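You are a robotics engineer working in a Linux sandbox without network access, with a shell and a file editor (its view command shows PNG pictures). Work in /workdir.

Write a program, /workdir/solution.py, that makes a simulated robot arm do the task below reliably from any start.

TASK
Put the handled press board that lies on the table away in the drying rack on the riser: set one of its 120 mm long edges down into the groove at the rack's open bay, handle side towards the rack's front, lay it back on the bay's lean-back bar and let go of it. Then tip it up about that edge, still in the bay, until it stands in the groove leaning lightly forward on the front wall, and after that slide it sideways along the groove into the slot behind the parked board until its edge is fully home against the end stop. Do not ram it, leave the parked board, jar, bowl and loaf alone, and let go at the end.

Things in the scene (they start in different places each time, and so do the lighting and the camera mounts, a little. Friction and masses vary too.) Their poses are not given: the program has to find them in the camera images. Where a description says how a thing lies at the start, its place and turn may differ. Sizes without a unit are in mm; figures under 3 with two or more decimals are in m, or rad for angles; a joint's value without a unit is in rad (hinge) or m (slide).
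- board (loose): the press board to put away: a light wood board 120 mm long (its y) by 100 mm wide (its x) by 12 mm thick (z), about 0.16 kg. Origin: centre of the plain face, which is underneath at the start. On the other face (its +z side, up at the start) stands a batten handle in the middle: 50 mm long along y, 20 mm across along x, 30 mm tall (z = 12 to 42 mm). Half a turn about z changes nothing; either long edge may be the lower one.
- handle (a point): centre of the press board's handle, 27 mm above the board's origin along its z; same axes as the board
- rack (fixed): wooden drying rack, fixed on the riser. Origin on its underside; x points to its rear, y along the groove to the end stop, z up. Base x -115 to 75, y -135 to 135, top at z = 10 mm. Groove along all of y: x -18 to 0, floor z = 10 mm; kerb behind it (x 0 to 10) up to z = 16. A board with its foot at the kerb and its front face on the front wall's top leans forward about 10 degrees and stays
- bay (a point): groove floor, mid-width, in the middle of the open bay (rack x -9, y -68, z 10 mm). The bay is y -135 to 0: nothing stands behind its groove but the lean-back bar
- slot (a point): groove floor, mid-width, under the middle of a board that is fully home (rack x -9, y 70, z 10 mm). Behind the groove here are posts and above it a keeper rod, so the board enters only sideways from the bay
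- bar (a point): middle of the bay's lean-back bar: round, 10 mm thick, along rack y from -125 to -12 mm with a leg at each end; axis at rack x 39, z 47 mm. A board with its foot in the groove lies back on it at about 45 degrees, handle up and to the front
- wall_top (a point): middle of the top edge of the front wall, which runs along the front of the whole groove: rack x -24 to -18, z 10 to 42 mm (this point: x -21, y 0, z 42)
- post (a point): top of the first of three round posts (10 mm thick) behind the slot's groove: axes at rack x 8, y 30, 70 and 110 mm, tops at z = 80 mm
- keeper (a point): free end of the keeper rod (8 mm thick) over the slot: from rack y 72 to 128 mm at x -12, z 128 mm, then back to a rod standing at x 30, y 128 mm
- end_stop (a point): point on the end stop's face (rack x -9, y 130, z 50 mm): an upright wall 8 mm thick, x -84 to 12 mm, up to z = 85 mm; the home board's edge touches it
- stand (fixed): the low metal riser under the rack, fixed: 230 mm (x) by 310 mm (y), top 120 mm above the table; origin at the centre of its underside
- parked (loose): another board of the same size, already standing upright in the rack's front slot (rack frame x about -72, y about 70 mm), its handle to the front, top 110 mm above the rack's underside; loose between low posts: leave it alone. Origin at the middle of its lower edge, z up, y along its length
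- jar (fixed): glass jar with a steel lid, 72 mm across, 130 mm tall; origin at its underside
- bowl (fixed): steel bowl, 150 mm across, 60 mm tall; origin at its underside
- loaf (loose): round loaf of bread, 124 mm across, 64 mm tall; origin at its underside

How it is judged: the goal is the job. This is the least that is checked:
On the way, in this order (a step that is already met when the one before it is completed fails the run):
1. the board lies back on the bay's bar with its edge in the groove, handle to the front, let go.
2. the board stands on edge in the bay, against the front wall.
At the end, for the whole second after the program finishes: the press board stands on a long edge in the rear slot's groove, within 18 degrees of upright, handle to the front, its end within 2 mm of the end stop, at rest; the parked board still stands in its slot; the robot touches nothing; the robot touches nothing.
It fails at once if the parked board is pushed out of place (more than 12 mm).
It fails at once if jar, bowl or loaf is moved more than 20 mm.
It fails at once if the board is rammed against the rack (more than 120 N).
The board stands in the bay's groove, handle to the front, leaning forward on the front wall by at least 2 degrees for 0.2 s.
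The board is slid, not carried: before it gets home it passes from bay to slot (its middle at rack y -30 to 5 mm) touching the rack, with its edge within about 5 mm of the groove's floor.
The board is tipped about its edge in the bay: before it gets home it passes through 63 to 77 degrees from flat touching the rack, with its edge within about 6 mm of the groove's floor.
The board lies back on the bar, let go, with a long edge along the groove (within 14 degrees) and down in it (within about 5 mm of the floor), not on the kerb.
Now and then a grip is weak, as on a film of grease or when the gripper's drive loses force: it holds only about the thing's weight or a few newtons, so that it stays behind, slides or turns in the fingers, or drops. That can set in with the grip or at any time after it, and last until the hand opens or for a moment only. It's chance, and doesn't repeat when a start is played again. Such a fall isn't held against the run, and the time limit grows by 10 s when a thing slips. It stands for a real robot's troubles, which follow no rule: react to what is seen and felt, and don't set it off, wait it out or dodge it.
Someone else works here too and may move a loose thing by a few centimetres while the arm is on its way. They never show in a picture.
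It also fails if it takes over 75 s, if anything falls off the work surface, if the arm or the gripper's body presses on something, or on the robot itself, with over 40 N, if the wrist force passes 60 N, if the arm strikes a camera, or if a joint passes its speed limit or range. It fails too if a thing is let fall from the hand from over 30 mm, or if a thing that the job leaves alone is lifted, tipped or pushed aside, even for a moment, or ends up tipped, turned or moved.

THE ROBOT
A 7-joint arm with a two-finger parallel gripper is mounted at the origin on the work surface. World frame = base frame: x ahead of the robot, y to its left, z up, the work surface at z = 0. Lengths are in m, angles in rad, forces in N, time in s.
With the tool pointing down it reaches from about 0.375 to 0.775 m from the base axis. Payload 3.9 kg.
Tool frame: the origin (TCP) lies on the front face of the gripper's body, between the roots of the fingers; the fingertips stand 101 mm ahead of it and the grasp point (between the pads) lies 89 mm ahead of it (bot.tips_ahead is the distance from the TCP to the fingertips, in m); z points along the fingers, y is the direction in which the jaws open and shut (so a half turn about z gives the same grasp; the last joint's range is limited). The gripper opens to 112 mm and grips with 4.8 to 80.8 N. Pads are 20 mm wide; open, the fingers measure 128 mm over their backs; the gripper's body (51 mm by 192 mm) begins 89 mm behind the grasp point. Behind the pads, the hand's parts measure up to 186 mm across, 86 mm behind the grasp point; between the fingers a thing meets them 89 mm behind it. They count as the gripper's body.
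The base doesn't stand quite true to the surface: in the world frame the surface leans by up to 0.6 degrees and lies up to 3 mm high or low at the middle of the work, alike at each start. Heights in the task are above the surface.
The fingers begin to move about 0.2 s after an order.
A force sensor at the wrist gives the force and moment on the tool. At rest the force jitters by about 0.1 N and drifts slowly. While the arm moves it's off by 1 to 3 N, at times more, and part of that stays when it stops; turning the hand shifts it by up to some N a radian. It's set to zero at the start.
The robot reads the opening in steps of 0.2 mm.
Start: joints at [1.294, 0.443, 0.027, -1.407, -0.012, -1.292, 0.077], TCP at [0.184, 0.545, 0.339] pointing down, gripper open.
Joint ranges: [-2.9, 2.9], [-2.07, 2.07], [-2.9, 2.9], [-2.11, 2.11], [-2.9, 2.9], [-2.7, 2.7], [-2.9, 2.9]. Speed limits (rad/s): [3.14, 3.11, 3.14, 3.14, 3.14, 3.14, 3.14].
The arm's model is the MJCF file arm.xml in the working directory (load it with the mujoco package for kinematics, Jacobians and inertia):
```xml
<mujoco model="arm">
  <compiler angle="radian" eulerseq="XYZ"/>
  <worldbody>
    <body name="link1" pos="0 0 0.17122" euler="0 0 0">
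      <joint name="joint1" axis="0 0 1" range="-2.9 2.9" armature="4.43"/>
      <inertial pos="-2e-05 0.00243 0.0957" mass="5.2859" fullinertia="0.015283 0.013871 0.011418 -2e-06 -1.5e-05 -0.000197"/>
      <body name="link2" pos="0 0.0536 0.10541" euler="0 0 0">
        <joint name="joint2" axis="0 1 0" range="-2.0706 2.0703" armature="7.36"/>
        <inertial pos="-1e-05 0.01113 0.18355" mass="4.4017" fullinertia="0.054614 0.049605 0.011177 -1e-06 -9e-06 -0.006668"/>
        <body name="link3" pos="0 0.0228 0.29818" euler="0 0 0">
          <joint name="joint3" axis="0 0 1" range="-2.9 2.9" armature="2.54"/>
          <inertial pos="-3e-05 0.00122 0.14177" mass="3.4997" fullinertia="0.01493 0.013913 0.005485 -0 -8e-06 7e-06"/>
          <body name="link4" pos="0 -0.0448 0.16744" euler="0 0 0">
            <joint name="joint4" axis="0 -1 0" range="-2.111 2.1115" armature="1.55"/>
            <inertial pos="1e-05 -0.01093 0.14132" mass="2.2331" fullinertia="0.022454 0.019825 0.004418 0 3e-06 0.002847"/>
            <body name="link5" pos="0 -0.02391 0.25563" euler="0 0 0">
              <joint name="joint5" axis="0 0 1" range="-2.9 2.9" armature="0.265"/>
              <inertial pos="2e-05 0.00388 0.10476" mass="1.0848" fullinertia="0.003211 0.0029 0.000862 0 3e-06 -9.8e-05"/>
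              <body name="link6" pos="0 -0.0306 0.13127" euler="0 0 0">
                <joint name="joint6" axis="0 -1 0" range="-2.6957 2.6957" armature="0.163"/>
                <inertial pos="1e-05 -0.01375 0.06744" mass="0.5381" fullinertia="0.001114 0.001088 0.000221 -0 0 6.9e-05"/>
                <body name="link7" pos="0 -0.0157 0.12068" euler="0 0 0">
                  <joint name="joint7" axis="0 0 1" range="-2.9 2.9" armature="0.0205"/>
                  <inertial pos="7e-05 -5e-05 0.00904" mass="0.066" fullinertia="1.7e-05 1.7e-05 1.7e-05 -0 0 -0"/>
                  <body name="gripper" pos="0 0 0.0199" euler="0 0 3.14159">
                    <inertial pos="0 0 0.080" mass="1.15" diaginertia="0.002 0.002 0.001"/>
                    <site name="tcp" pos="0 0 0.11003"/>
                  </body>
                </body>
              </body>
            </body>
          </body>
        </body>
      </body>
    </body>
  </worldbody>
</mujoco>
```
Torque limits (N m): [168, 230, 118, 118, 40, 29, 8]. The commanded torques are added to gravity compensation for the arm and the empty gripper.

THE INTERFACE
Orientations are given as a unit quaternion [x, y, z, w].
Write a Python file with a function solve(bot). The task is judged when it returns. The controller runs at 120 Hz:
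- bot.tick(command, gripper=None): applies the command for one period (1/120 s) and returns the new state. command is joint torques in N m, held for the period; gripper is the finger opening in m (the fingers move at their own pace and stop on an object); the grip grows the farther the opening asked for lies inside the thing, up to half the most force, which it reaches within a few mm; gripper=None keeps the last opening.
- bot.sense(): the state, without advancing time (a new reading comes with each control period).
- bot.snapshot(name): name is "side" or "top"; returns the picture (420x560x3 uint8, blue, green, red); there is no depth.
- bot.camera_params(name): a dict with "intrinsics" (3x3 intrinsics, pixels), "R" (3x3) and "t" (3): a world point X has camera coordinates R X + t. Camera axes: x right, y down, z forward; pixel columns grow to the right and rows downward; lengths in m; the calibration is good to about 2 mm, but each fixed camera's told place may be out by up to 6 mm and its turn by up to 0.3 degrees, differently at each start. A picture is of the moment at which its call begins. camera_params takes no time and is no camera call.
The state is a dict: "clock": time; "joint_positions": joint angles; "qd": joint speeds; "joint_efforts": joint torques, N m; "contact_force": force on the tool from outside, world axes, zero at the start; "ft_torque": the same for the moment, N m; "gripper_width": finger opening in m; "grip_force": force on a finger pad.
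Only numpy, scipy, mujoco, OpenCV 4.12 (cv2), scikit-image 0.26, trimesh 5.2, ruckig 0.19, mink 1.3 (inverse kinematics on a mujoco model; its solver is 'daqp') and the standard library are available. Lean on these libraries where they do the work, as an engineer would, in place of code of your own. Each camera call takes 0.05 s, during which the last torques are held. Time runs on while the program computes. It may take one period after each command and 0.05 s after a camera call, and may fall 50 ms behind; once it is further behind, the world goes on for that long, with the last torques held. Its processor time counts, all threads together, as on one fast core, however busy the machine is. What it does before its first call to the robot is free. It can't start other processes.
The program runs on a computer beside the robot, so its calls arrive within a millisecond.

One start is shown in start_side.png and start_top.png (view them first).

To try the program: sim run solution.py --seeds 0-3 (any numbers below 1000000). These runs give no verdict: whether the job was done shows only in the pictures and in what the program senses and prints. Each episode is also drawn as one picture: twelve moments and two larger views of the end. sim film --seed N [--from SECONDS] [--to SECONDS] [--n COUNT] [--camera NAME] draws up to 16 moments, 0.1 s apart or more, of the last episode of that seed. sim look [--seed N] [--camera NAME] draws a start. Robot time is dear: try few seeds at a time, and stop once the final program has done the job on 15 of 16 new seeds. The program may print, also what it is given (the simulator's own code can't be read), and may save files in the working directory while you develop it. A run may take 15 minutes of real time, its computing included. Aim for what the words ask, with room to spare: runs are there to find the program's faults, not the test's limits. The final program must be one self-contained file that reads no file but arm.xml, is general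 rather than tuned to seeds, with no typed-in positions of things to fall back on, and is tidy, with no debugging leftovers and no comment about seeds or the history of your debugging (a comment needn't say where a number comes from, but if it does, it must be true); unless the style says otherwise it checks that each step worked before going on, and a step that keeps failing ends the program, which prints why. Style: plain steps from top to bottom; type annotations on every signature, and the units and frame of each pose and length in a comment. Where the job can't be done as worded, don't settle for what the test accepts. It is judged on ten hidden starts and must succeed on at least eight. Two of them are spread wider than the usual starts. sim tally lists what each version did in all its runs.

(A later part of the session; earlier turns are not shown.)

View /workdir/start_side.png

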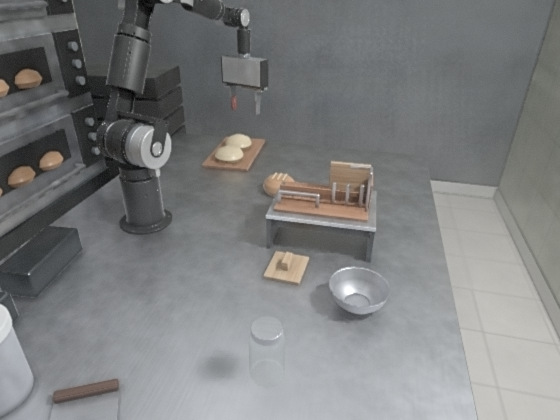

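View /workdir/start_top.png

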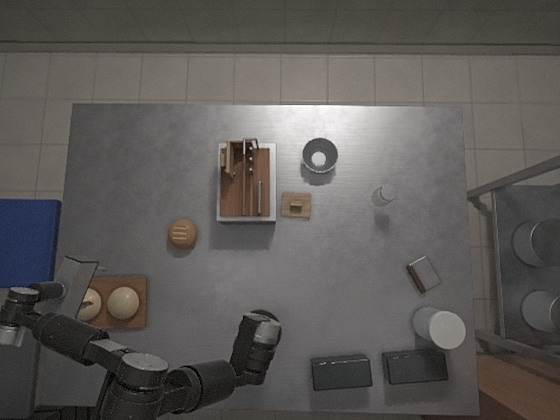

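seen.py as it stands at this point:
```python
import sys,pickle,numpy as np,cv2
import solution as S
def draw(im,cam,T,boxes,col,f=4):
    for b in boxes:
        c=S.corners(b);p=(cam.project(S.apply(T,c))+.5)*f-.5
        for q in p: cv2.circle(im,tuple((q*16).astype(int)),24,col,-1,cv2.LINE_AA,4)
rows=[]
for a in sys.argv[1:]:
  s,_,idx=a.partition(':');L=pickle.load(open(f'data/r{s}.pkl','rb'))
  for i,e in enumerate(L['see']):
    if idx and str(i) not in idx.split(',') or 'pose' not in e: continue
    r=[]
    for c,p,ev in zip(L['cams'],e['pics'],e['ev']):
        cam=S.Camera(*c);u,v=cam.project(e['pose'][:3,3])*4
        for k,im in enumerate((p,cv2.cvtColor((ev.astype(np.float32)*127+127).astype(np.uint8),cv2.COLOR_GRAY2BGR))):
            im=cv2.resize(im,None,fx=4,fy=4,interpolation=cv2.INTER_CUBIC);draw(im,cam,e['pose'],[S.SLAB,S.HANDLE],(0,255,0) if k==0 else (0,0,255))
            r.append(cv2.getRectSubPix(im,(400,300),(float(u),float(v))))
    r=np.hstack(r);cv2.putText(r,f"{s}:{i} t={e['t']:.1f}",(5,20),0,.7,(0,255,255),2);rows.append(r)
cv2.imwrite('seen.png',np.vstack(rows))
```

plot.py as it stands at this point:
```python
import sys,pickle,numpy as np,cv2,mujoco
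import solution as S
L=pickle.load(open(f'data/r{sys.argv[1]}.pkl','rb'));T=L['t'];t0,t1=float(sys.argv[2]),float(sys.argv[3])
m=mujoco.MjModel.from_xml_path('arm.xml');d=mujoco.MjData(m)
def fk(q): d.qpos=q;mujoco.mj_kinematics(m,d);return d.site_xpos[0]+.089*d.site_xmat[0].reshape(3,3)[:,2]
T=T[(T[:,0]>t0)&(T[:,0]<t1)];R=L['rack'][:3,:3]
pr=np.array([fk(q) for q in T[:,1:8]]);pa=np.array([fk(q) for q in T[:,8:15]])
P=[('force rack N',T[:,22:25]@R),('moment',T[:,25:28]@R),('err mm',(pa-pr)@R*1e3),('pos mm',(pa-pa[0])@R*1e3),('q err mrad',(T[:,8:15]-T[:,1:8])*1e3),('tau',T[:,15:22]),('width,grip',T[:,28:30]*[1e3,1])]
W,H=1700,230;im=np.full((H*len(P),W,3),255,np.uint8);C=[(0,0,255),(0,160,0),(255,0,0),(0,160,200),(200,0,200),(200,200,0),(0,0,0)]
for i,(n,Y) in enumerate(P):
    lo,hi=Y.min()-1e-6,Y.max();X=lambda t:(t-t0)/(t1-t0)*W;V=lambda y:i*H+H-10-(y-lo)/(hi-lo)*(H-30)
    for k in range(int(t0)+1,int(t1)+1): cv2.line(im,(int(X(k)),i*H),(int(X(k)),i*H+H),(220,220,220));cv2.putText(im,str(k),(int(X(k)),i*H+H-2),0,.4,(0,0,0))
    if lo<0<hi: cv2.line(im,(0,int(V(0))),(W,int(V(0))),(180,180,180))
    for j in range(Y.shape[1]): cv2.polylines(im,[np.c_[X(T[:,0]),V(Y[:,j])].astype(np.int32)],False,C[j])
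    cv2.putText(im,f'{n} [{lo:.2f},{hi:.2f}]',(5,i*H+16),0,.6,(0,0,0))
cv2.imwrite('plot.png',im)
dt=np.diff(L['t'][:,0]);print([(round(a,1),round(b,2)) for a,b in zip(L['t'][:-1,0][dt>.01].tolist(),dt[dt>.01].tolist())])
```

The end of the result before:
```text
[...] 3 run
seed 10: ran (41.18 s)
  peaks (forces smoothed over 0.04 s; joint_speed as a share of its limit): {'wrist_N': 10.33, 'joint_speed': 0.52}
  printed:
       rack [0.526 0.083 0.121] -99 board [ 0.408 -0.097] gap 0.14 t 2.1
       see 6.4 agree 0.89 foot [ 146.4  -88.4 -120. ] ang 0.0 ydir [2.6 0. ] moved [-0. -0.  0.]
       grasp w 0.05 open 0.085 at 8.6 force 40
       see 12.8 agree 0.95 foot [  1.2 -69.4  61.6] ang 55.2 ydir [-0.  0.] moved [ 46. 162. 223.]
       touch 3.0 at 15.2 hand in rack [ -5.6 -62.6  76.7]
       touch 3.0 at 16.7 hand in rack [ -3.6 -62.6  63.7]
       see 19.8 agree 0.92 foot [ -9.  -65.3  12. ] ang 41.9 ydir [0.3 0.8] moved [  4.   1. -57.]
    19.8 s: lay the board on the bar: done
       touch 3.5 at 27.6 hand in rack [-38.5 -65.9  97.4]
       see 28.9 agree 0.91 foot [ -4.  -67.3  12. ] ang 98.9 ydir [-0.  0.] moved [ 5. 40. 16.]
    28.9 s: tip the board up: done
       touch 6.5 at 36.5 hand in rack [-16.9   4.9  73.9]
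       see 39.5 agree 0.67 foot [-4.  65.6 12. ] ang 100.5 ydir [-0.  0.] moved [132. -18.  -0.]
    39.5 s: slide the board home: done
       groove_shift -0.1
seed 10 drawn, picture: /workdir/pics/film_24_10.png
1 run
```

```bash
cd /workdir; python3 seen.py 2:0,1 3:3,5 10:4 1:2; python3 plot.py 3 13 22
```

View /workdir/seen.png

View /workdir/plot.png

```text
[(0.1, 0.06), (0.1, 0.06), (0.2, 0.06), (0.3, 0.06), (0.5, 0.06), (0.6, 0.06), (5.8, 0.06), (5.9, 0.06), (6.8, 0.06), (6.9, 0.06), (13.4, 0.06), (13.5, 0.06), (20.5, 0.06), (20.6, 0.06), (29.3, 0.06), (29.4, 0.06), (39.5, 0.06), (39.5, 0.06)]
```

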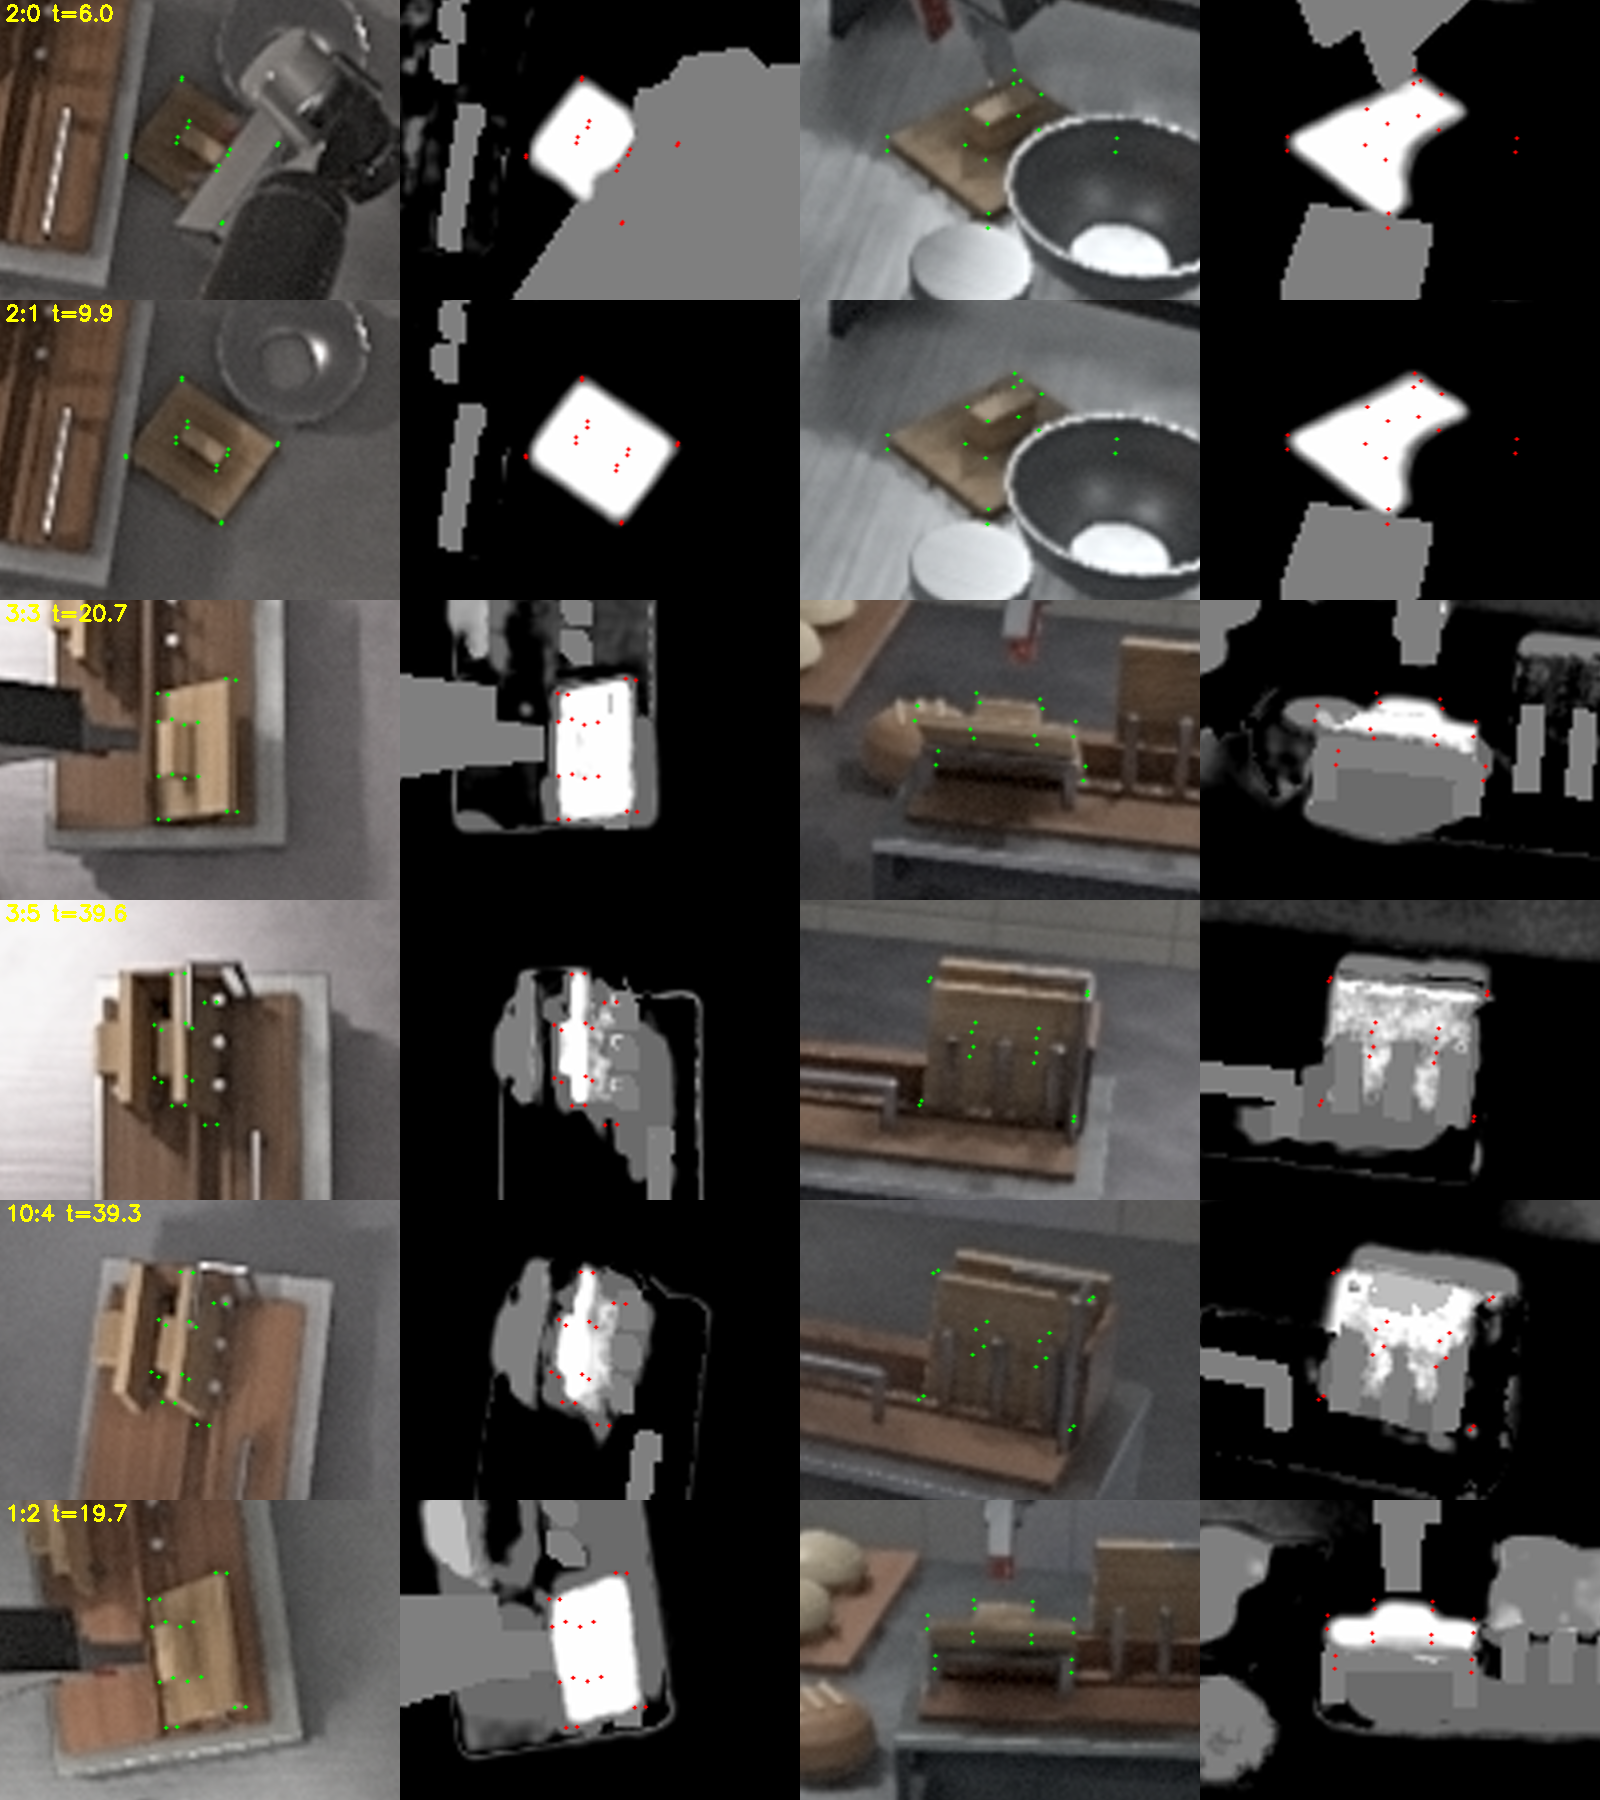

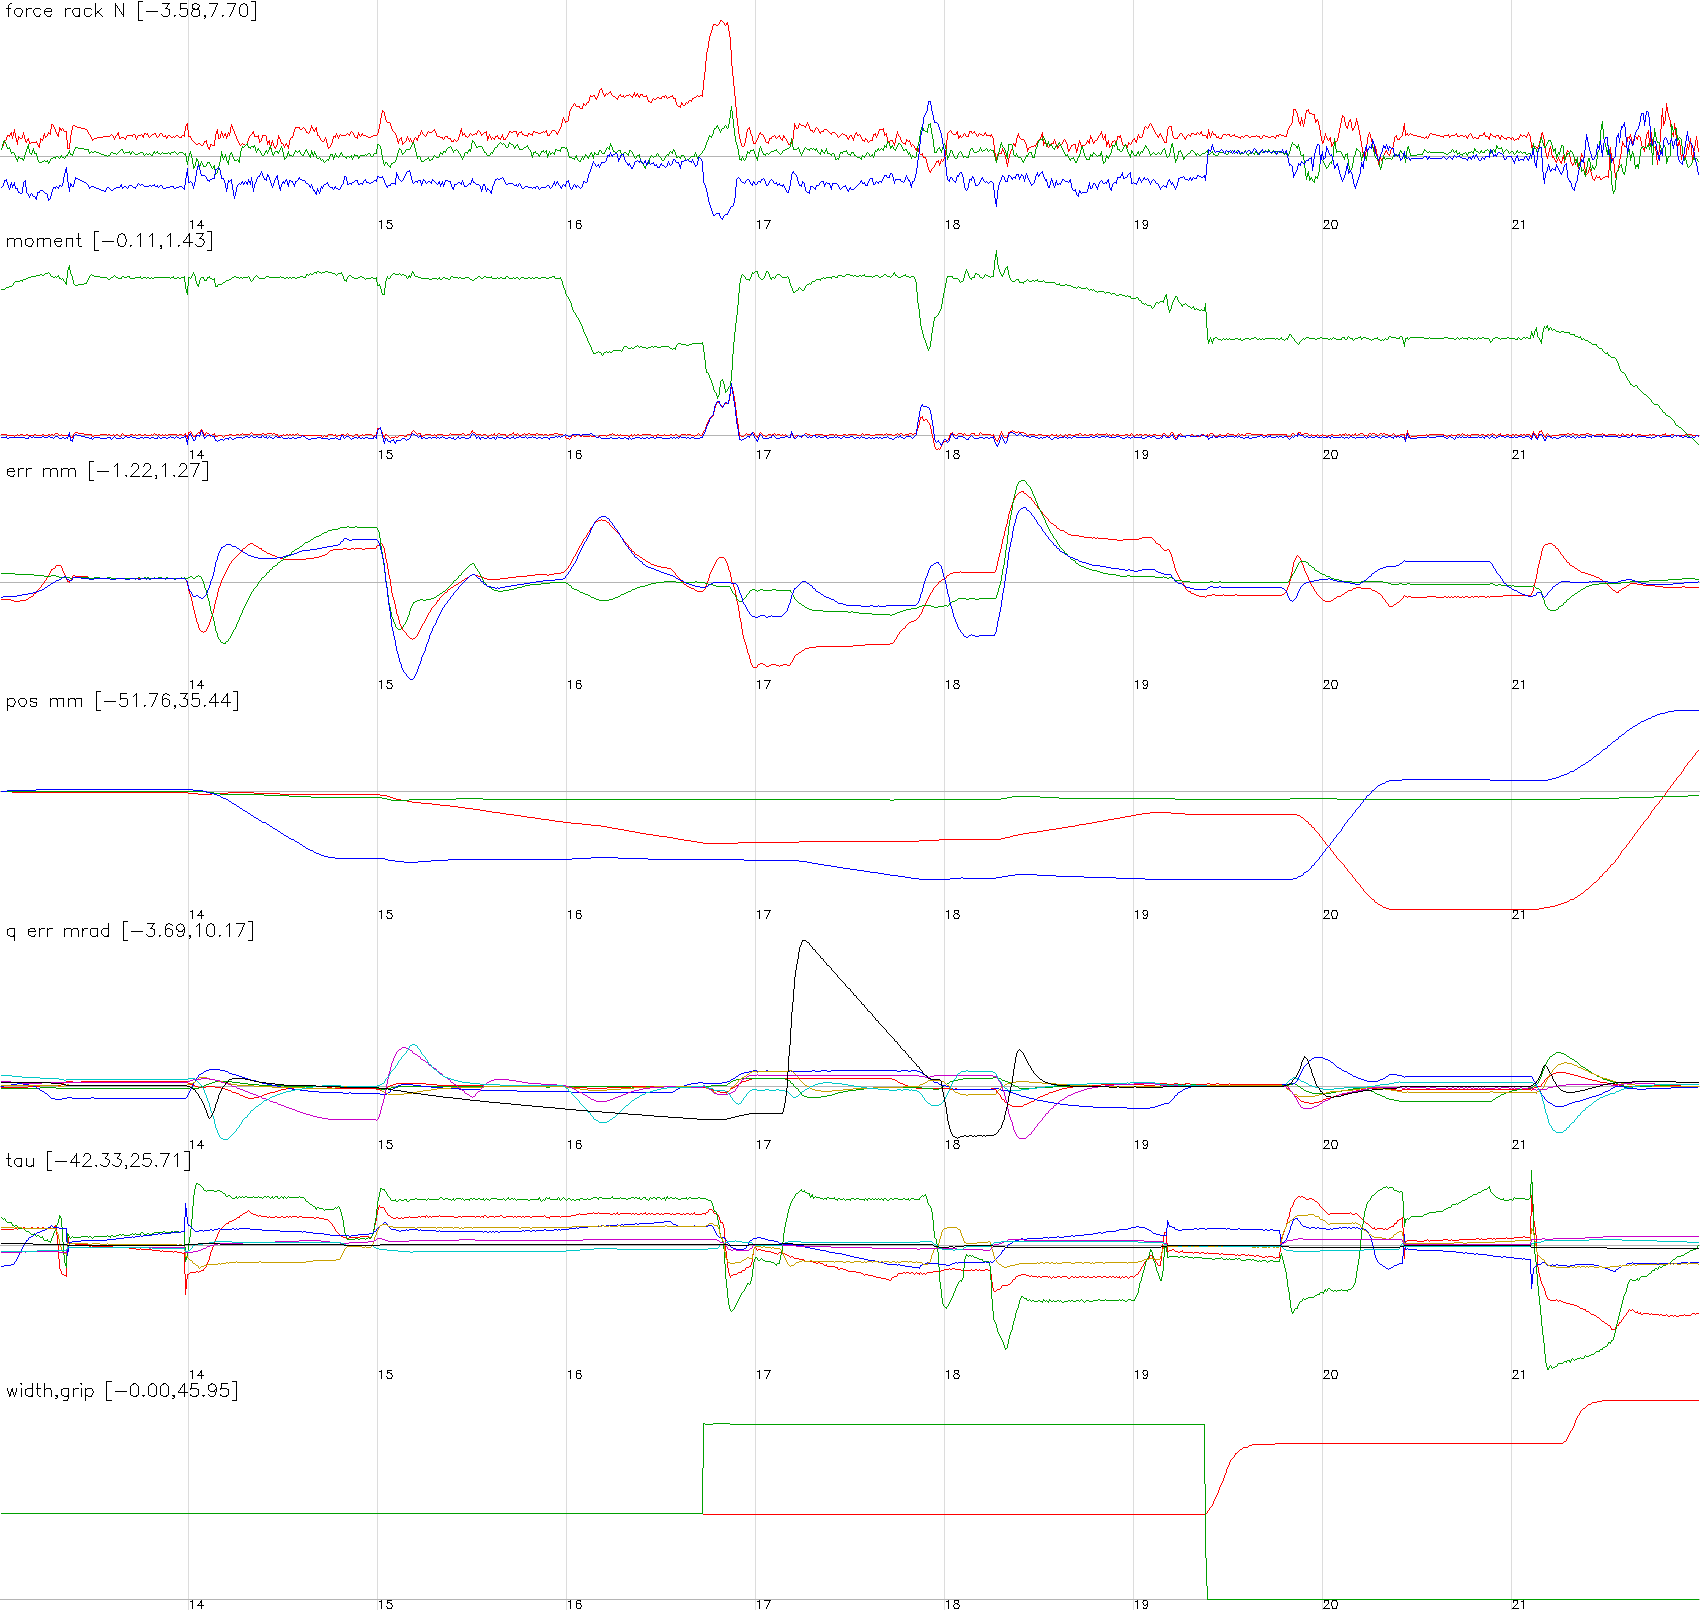

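```bash
cd /workdir; python3 - <<'E'
import pickle,numpy as np
np.set_printoptions(suppress=True,linewidth=150)
for s in(3,1,10):
  T=pickle.load(open(f'data/r{s}.pkl','rb'))['t'];g=T[:,29]
  k=np.where(np.abs(np.diff(g))>2)[0];print(s)
  for i in k: print(T[i,0].round(2),g[i:i+3].round(1),(T[i:i+3,28]*1e3).round(1))
E
python3 plot.py 3 8 18; sim tally
```

View /workdir/plot.png

```text
3
9.24 [ 0.7 27.5 40.4] [20.7 19.9 19.9]
9.25 [27.5 40.4 40.4] [19.9 19.9 19.9]
9.43 [40.4 32.6 28.1] [19.9 19.9 19.9]
9.44 [32.6 28.1 25.3] [19.9 19.9 19.9]
9.45 [28.1 25.3 23.5] [19.9 19.9 19.9]
16.72 [19.8 40.5 40.4] [19.9 19.7 19.7]
19.38 [40.4 12.9  0. ] [19.7 19.9 20.2]
19.38 [12.9  0.   0. ] [19.9 20.2 20.7]
1
8.26 [ 0.2 31.8 40.4] [20.7 19.9 19.9]
8.27 [31.8 40.4 40.4] [19.9 19.9 19.9]
18.42 [40.3 11.4  0. ] [19.9 20.  20.2]
18.42 [11.4  0.   0. ] [20.  20.2 20.7]
10
8.37 [ 0.3 10.8 40.5] [50.9 49.9 49.8]
8.38 [10.8 40.5 40.4] [49.9 49.8 49.8]
18.09 [40.4 11.2  0. ] [49.8 49.9 50.2]
18.1 [11.2  0.   0. ] [49.9 50.2 50.7]
[(0.1, 0.06), (0.1, 0.06), (0.2, 0.06), (0.3, 0.06), (0.5, 0.06), (0.6, 0.06), (5.8, 0.06), (5.9, 0.06), (6.8, 0.06), (6.9, 0.06), (13.4, 0.06), (13.5, 0.06), (20.5, 0.06), (20.6, 0.06), (29.3, 0.06), (29.4, 0.06), (39.5, 0.06), (39.5, 0.06)]
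version 1, probe.py: 2 runs, on seeds 0-1; peak wrist force 0 N, highest fall 0 mm, largest shift of a thing to be left alone 0 mm
version 2, probe.py: 16 runs, on seeds 0-15; peak wrist force 0 N, highest fall 0 mm, largest shift of a thing to be left alone 0 mm
version 3, dev.py: 1 runs, on seeds 0; peak wrist force 6 N, highest fall 4 mm, largest shift of a thing to be left alone 0 mm
version 4, dev.py: 1 runs, on seeds 0; peak wrist force 12 N, highest fall 0 mm, largest shift of a thing to be left alone 0 mm
version 5, dev.py: 4 runs, on seeds 1-3,10; peak wrist force 10 N, highest fall 0 mm, largest shift of a thing to be left alone 0 mm
The program as it stands hasn't run.
```

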